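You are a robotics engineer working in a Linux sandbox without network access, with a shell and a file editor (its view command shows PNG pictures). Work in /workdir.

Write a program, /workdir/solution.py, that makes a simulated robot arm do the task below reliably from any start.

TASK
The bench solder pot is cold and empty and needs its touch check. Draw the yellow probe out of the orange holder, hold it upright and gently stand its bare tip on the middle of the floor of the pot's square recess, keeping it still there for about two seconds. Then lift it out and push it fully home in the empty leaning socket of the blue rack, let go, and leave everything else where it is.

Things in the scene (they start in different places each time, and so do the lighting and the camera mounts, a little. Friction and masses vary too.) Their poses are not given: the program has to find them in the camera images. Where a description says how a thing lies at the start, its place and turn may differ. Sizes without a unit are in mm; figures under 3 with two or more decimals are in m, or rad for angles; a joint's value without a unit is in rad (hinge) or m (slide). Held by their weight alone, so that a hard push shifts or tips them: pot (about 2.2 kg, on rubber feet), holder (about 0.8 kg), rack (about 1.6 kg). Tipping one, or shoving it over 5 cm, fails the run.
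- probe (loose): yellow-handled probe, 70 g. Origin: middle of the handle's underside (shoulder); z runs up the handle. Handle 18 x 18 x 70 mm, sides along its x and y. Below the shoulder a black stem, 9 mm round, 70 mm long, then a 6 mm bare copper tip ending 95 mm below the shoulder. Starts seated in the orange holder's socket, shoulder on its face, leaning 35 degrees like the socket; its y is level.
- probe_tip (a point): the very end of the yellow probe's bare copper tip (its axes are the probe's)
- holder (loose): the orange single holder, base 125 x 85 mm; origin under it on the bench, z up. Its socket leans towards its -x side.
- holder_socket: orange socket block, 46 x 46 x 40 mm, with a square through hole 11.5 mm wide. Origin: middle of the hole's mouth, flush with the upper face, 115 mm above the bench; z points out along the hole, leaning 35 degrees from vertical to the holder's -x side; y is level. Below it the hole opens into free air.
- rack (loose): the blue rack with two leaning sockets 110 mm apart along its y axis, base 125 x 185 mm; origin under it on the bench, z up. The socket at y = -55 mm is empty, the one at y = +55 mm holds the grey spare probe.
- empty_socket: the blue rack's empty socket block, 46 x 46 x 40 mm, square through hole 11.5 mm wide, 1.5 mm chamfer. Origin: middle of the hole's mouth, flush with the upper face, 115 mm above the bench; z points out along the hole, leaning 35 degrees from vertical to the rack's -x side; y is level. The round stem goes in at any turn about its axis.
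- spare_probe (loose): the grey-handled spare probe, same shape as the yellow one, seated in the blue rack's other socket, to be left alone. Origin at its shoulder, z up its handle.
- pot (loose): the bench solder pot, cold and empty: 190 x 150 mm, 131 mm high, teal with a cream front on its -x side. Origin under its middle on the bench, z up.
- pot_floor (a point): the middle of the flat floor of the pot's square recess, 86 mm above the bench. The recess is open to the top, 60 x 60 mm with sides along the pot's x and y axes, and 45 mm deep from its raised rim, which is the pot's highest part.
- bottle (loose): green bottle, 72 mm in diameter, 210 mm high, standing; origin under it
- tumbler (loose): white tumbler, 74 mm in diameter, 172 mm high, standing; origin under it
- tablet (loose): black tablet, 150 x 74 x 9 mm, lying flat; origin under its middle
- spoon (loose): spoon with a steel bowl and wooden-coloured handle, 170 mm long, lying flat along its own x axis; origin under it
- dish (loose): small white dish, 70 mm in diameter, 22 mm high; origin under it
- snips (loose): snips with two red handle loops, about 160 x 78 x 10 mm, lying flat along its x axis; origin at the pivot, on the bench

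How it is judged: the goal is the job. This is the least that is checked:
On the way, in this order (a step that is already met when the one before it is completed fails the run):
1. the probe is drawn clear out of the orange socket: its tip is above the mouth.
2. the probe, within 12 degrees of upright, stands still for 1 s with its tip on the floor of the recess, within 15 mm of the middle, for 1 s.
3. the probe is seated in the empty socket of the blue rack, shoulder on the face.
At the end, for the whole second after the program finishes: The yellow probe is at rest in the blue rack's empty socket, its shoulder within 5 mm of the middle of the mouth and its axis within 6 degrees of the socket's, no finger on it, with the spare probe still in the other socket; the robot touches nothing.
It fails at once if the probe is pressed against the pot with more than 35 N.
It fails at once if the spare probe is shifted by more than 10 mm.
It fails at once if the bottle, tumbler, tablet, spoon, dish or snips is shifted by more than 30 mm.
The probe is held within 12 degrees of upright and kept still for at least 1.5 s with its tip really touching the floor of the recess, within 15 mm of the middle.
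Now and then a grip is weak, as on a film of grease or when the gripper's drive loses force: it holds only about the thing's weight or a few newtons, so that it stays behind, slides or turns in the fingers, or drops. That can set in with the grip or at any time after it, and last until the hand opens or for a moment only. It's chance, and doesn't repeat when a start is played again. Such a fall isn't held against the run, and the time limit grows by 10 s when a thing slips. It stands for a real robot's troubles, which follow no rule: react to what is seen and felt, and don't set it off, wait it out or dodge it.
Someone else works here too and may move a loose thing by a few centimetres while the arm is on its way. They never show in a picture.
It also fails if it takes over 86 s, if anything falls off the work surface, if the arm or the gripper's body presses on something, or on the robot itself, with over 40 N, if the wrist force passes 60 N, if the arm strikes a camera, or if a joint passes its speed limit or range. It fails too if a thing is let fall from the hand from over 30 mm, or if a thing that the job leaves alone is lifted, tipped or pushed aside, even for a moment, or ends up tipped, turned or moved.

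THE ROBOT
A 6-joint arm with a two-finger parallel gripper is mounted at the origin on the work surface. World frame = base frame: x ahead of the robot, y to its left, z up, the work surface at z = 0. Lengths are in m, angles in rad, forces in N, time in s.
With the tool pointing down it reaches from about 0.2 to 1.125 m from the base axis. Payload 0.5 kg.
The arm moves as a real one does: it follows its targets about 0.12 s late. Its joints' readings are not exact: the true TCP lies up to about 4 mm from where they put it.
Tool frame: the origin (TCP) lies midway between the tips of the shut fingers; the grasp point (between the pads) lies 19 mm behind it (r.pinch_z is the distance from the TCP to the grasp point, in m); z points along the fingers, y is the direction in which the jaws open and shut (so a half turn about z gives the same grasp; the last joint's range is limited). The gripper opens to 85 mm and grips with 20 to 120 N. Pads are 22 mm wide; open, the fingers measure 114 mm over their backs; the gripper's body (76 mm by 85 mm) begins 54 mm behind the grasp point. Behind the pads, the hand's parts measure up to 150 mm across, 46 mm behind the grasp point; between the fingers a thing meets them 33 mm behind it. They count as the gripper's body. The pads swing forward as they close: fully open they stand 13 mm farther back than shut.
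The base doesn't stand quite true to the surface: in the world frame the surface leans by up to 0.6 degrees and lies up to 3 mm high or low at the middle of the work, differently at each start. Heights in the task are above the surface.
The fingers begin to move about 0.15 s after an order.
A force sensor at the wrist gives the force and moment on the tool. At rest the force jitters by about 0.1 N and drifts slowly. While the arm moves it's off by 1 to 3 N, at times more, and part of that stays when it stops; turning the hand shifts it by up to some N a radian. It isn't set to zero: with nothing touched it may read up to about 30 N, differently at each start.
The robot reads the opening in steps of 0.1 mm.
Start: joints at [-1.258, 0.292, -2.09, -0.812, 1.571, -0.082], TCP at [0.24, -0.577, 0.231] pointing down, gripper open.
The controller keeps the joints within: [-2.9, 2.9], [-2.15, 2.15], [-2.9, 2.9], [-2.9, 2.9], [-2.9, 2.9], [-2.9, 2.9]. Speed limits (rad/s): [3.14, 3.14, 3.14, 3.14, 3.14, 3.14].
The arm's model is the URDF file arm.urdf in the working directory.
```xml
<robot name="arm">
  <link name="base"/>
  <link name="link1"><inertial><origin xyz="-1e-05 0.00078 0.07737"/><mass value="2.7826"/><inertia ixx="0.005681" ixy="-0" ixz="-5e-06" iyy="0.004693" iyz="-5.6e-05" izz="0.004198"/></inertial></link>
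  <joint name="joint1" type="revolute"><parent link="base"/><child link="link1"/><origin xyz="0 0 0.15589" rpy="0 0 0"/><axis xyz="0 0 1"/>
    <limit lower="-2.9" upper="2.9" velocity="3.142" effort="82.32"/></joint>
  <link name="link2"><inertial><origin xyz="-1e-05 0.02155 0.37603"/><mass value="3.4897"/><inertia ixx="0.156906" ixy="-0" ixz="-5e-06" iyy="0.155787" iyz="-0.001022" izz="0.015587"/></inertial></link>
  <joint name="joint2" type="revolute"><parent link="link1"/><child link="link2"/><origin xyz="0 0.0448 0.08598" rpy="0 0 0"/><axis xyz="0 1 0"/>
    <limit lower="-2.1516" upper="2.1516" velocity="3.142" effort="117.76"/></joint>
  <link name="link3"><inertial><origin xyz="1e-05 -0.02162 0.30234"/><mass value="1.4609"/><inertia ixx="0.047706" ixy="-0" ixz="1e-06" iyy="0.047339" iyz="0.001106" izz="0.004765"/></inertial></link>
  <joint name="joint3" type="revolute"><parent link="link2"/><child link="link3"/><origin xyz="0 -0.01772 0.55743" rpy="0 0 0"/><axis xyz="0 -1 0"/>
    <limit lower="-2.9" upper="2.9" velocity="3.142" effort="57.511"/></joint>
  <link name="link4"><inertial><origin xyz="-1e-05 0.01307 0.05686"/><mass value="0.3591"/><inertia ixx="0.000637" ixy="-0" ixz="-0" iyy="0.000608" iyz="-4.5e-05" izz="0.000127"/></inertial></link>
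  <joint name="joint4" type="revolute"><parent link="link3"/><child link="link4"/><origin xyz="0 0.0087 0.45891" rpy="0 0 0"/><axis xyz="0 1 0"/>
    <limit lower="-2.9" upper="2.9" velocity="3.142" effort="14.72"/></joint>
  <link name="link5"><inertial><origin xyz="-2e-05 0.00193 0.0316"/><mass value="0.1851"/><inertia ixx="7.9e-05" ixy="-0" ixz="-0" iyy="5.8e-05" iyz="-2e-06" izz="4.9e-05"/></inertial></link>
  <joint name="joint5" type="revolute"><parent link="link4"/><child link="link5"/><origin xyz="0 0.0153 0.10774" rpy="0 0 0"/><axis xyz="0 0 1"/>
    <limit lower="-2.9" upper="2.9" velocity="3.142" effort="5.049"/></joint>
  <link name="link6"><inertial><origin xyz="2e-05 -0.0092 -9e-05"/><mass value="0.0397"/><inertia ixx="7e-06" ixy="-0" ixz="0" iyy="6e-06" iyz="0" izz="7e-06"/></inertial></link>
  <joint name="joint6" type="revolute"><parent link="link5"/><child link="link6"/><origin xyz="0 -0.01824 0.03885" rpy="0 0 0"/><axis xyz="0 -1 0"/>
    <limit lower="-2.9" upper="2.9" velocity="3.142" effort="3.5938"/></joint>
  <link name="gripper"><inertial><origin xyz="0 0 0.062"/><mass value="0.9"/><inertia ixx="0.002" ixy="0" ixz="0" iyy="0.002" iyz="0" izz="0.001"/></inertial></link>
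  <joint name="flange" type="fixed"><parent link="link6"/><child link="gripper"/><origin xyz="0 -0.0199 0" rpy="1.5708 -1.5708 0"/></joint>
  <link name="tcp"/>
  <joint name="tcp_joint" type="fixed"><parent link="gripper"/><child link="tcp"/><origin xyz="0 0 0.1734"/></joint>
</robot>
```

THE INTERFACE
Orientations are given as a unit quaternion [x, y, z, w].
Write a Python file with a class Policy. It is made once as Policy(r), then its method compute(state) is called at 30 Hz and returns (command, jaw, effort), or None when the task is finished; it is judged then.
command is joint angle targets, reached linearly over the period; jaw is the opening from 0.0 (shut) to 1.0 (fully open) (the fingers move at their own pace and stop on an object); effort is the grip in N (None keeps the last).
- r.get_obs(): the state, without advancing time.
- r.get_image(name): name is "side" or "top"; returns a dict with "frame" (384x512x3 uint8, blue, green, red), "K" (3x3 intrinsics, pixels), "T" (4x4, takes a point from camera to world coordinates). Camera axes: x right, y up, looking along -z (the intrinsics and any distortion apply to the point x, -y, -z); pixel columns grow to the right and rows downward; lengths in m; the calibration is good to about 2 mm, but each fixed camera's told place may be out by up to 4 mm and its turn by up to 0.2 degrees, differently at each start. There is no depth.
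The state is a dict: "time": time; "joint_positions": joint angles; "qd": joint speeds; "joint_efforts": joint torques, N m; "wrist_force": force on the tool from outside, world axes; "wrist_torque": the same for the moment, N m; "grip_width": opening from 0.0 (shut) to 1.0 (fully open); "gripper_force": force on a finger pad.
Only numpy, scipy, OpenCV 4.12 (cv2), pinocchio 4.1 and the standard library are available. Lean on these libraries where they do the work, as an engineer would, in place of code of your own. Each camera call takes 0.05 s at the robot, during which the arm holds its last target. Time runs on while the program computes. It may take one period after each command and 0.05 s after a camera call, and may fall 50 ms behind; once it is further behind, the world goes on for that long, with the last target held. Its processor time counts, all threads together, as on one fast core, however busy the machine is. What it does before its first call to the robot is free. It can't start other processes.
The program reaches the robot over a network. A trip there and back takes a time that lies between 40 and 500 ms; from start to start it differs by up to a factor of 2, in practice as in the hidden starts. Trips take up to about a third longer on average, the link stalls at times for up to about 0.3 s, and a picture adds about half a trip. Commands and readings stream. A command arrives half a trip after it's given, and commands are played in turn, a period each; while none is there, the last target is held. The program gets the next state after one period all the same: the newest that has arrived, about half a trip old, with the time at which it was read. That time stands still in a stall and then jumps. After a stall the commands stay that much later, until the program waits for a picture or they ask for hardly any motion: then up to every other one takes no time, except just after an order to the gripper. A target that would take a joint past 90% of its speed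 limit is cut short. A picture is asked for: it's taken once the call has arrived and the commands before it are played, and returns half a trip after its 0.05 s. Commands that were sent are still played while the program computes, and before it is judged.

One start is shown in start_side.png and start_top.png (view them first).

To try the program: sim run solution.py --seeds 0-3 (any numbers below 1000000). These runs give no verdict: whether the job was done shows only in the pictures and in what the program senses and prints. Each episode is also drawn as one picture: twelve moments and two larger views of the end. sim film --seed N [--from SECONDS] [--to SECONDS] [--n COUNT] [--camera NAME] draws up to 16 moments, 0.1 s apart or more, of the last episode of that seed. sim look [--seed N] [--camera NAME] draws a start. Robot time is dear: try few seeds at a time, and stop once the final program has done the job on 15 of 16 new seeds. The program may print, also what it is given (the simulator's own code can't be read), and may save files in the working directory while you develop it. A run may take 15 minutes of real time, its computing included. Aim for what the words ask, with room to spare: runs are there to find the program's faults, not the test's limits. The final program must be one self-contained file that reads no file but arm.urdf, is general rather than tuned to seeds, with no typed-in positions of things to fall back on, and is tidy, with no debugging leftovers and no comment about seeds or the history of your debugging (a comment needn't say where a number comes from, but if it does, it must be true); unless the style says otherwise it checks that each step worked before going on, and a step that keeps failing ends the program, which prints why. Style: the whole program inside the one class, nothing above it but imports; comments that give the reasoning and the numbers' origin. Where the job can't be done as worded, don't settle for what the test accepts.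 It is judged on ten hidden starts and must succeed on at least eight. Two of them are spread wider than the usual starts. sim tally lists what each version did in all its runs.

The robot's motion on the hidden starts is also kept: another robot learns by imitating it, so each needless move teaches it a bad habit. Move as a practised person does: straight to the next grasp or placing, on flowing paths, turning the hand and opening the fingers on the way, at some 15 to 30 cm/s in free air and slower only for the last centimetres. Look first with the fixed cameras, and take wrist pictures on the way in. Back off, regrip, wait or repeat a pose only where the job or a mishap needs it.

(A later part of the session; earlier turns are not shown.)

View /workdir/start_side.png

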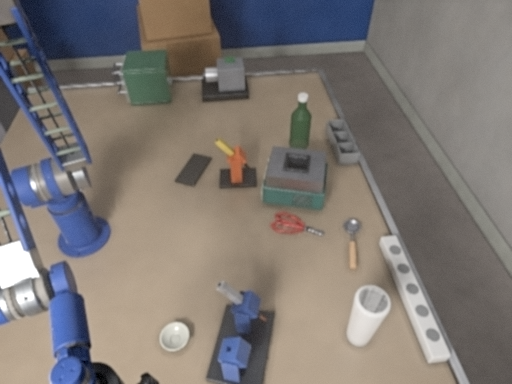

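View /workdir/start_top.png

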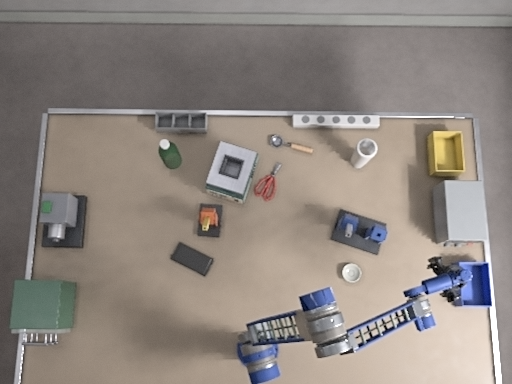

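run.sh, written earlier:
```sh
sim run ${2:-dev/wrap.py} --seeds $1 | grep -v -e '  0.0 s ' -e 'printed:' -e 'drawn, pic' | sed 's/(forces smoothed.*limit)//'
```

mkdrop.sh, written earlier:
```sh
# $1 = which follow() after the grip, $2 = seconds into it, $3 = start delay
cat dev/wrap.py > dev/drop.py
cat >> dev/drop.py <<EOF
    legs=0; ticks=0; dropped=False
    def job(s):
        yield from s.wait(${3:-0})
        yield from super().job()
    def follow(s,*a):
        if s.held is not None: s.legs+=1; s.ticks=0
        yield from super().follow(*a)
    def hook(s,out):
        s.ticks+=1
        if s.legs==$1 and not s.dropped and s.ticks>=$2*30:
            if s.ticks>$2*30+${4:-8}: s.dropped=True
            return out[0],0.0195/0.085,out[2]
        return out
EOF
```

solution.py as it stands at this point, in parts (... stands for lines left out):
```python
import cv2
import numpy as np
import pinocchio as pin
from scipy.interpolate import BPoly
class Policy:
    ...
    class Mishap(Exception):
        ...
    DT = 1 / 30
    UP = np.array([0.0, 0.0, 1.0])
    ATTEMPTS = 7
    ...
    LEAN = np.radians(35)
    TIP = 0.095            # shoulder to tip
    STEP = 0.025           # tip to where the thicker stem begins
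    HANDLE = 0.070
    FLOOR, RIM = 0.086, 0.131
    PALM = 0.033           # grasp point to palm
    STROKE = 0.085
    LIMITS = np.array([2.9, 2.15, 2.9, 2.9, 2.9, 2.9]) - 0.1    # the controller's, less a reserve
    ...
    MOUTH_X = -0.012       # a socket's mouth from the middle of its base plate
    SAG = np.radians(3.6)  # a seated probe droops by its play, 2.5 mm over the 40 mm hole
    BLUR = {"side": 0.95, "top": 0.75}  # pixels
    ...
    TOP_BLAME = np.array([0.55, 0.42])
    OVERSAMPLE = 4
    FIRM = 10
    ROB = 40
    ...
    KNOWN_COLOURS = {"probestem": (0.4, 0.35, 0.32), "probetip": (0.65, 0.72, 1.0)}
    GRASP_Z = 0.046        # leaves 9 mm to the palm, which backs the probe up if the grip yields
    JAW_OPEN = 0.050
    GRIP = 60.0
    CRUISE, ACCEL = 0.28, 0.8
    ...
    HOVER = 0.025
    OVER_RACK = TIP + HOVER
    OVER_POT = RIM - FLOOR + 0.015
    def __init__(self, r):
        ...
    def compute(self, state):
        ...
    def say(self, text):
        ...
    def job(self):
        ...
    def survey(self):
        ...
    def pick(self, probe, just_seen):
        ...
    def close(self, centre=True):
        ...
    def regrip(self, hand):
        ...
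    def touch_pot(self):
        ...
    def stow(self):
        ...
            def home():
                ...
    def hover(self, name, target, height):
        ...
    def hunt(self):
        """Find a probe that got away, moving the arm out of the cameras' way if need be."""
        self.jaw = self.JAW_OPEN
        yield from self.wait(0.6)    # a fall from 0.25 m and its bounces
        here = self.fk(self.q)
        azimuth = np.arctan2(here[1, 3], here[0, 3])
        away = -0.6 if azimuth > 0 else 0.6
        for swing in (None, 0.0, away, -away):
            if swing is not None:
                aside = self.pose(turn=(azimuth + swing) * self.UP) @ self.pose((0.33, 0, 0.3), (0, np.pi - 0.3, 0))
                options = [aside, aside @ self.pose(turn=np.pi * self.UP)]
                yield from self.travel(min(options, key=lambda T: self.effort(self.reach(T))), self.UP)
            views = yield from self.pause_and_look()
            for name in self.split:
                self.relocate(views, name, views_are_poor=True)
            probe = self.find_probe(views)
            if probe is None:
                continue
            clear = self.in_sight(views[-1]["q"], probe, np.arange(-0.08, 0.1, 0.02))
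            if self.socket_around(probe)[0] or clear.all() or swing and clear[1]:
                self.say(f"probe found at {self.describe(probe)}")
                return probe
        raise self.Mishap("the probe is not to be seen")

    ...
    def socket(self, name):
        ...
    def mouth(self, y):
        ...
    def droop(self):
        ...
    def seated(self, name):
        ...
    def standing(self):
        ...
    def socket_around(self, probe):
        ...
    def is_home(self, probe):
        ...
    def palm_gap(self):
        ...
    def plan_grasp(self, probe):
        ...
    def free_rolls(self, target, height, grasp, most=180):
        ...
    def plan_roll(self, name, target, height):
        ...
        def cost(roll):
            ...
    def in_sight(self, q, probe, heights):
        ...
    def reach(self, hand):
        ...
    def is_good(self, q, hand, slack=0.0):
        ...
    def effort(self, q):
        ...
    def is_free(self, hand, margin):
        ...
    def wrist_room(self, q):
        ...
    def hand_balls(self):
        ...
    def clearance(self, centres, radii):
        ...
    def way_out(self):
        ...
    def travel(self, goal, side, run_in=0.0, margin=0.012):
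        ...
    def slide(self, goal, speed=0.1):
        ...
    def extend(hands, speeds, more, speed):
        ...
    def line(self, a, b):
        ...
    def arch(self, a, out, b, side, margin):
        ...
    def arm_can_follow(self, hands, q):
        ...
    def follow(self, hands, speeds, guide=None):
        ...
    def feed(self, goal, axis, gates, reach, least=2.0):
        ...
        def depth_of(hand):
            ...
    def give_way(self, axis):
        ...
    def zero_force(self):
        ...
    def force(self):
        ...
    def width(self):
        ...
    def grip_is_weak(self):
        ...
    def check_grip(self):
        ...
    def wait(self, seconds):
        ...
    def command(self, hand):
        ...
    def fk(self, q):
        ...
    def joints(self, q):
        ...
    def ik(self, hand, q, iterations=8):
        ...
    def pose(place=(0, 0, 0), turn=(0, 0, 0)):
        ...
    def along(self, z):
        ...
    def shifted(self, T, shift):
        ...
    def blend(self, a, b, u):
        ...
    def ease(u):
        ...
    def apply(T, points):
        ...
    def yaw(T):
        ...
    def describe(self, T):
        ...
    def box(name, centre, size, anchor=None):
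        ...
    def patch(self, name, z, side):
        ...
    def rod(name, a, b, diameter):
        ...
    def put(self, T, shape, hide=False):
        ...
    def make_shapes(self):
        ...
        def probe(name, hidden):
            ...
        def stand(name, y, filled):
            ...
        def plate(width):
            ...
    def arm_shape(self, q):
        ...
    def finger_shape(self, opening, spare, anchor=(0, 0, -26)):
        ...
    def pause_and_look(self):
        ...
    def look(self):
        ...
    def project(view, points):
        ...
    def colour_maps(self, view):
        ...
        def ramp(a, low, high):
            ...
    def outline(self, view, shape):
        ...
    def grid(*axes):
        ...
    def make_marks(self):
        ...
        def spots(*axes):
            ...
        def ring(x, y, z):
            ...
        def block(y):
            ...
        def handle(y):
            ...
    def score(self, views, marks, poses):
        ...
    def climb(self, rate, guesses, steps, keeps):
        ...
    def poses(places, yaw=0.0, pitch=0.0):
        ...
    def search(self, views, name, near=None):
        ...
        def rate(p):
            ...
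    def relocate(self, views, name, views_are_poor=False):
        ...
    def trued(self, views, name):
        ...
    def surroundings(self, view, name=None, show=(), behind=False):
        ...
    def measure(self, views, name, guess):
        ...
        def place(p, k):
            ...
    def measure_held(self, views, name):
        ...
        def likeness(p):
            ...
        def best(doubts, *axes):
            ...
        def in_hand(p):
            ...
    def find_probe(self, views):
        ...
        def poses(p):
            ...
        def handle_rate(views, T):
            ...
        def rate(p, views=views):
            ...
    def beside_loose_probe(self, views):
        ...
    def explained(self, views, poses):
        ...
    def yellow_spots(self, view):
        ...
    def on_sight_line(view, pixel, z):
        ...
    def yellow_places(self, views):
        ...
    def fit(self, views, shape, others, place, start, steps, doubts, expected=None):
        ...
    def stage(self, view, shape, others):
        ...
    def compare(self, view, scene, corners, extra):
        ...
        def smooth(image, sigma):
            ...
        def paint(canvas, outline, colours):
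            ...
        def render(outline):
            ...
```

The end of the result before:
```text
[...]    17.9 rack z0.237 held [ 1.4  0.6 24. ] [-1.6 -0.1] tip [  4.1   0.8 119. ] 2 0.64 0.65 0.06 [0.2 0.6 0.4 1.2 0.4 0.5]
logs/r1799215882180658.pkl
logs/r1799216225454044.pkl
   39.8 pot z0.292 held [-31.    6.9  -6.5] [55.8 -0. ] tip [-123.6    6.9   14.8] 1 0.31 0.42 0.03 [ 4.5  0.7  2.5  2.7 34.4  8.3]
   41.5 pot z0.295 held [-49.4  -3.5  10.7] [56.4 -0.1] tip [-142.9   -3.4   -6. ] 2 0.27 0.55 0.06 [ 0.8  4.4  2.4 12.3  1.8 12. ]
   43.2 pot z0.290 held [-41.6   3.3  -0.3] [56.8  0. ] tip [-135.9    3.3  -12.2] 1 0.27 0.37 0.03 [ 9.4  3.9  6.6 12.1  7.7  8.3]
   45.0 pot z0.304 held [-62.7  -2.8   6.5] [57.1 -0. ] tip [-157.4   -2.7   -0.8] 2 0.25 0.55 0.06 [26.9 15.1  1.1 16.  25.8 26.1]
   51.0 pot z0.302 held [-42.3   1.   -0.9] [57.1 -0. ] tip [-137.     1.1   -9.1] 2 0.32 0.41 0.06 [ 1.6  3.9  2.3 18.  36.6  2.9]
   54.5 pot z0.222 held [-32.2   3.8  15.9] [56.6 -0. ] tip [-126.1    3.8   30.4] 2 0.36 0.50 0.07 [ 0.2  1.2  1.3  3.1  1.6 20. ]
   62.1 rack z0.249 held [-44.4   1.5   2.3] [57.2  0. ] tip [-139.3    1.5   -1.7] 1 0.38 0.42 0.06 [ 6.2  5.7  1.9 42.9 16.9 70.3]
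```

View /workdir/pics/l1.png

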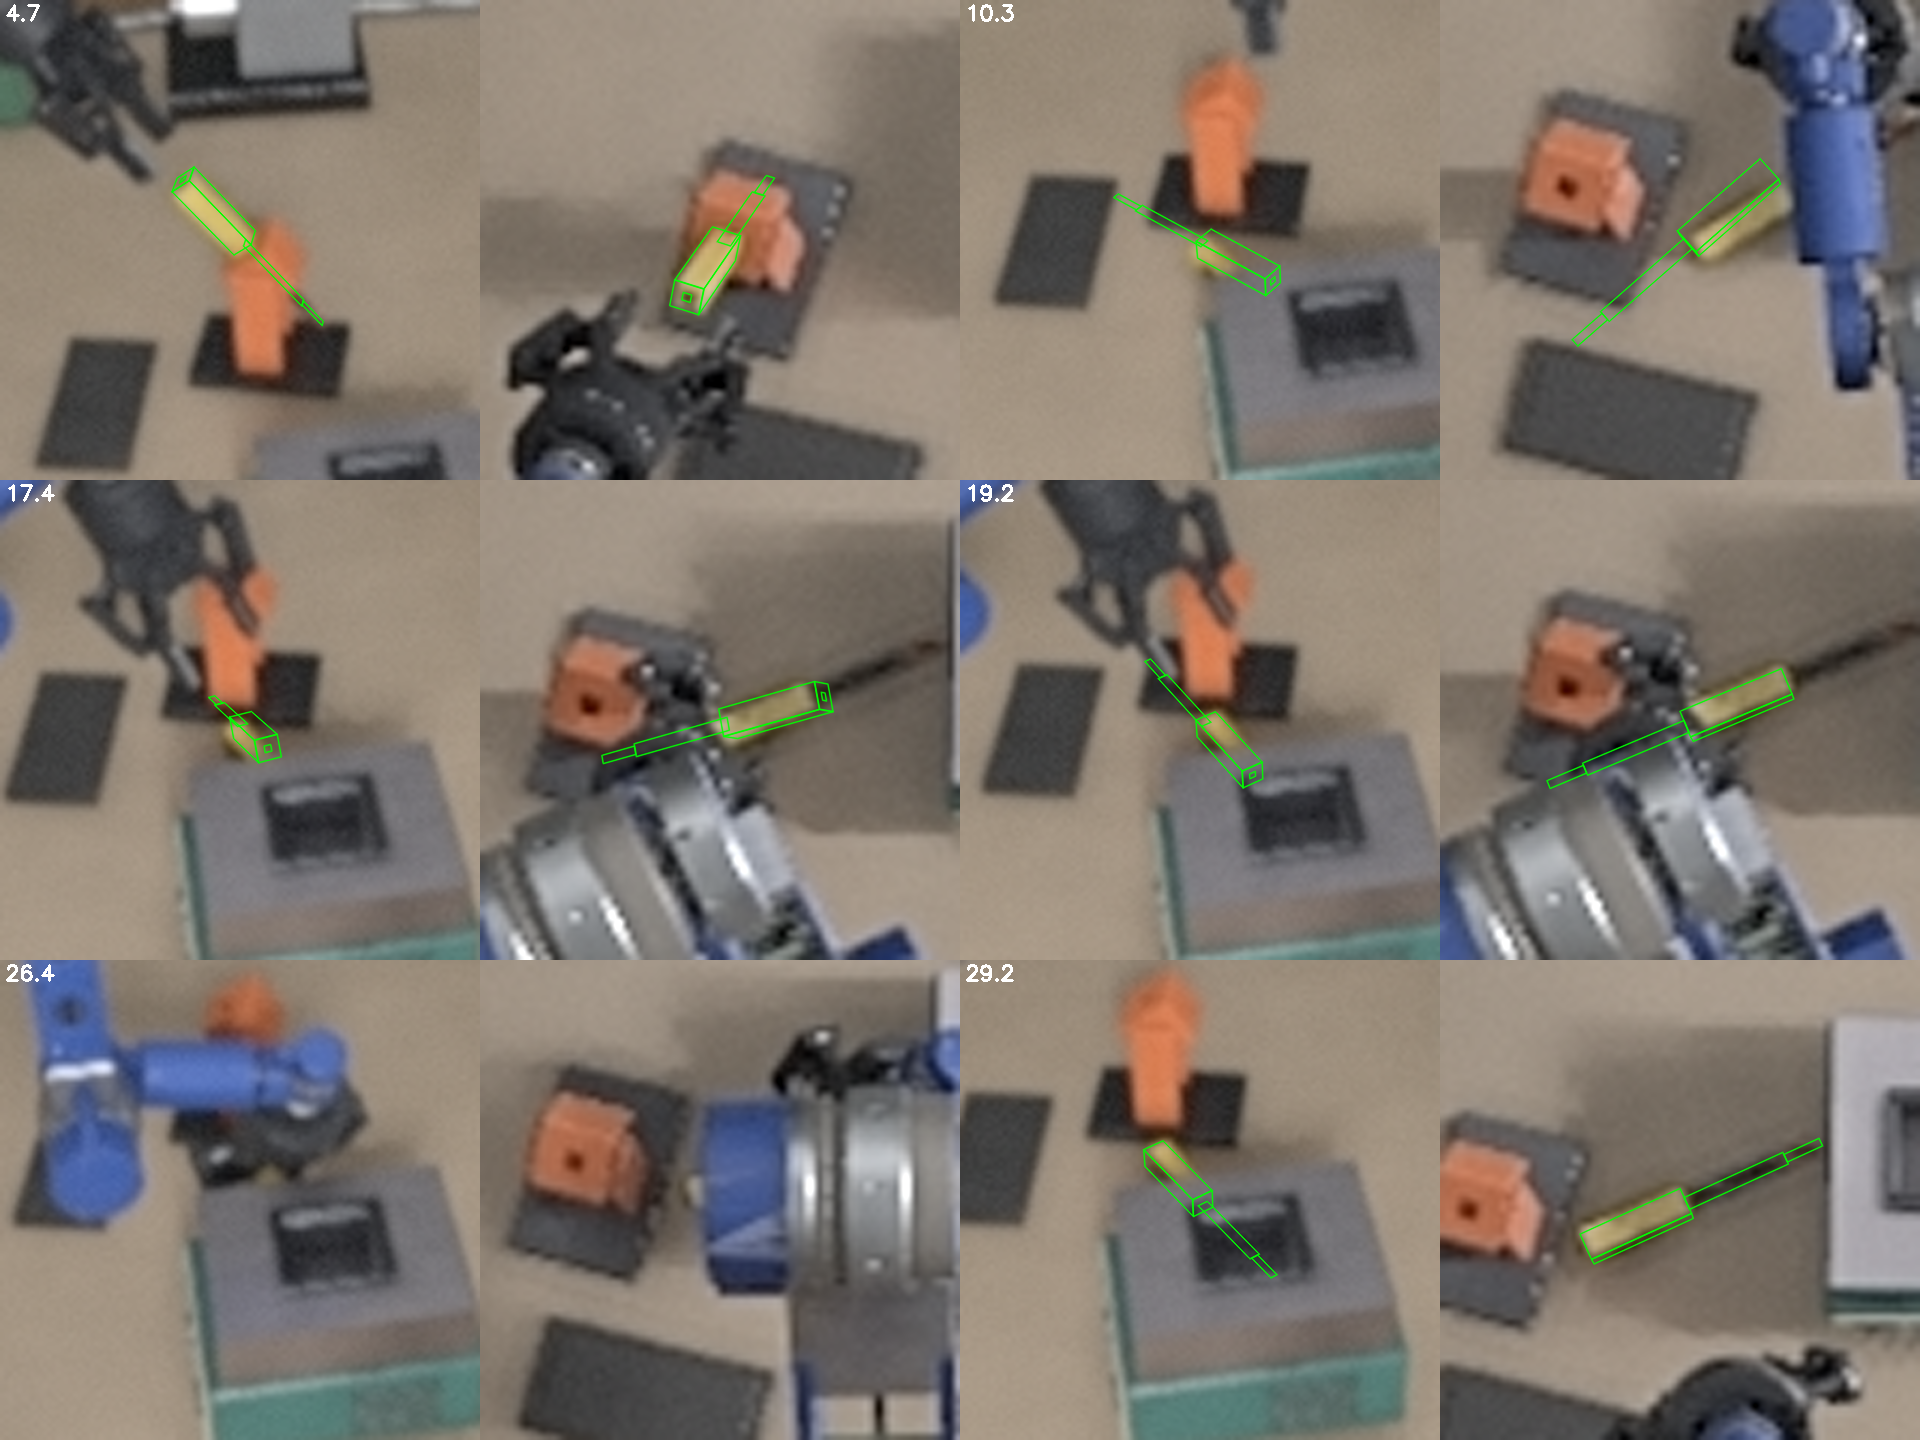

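```bash
cd /workdir; sed -i 's/probe, np.arange(-0.08, 0.1, 0.02))/probe, np.arange(-0.09, 0.14, 0.02))/' solution.py; sh dev/mkdrop.sh 1 1.75 0; sh dev/run.sh 8 dev/drop.py;  sh dev/mkdrop.sh 2 1.3 0; sh dev/run.sh 9 dev/drop.py
```

```text
seed 8: ran (20.67 s, 1.76 s of it while the program computed)
  peaks : {'wrist_N': 2.57, 'joint_speed': 0.41}
      5.5 s  gripped at 17.3 mm
      8.0 s  mishap: the probe slipped out of the fingers
     10.9 s  probe found at [ 493.4 -165.4    6.4] mm, turned -164.5 deg
     10.9 s  mishap: there is no room to grasp the probe
     12.5 s  probe found at [ 494.4 -165.3    6.5] mm, turned -164.7 deg
     12.5 s  mishap: there is no room to grasp the probe
     14.0 s  probe found at [ 494.5 -165.     6.5] mm, turned -164.6 deg
     14.0 s  mishap: there is no room to grasp the probe
     15.5 s  probe found at [ 494.  -165.3    6.4] mm, turned -164.6 deg
     15.5 s  mishap: there is no room to grasp the probe
     17.0 s  probe found at [ 493.9 -165.2    6.5] mm, turned -164.7 deg
     17.0 s  mishap: there is no room to grasp the probe
     18.5 s  probe found at [ 494.6 -165.1    6.6] mm, turned -164.6 deg
     18.5 s  mishap: there is no room to grasp the probe
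     18.5 s  giving up after 7 attempts: there is no room to grasp the probe
    /workdir/logs/r1799216449869403.pkl
1 run
seed 9: ran (38.65 s, 1.0 s of it while the program computed)
  peaks : {'wrist_N': 20.19, 'joint_speed': 0.41}
      5.1 s  gripped at 17.2 mm
      8.7 s  over the pot: tip off by [0.4 2.3 1.3] mm, 0.2 deg
     13.8 s  stood on the floor with 6.3 N, +0.4 mm deeper than expected
     15.8 s  mishap: the probe slipped out of the fingers
     18.5 s  probe found at [288.7 286.8  14. ] mm, turned -41.8 deg
     24.4 s  gripped at 16.5 mm
     27.7 s  over the rack: tip off by [-1.   4.1  2.6] mm, 1.3 deg
     33.3 s  pushed home with 6.6 N, +0.2 mm deeper than expected
     34.6 s  mishap: the probe isn't seated after letting go
     35.9 s  probe found at [505.3 158.  118.1] mm, turned -17.0 deg
     37.1 s  done: the probe has slid home in the rack
    /workdir/logs/r1799216492138179.pkl
1 run
```

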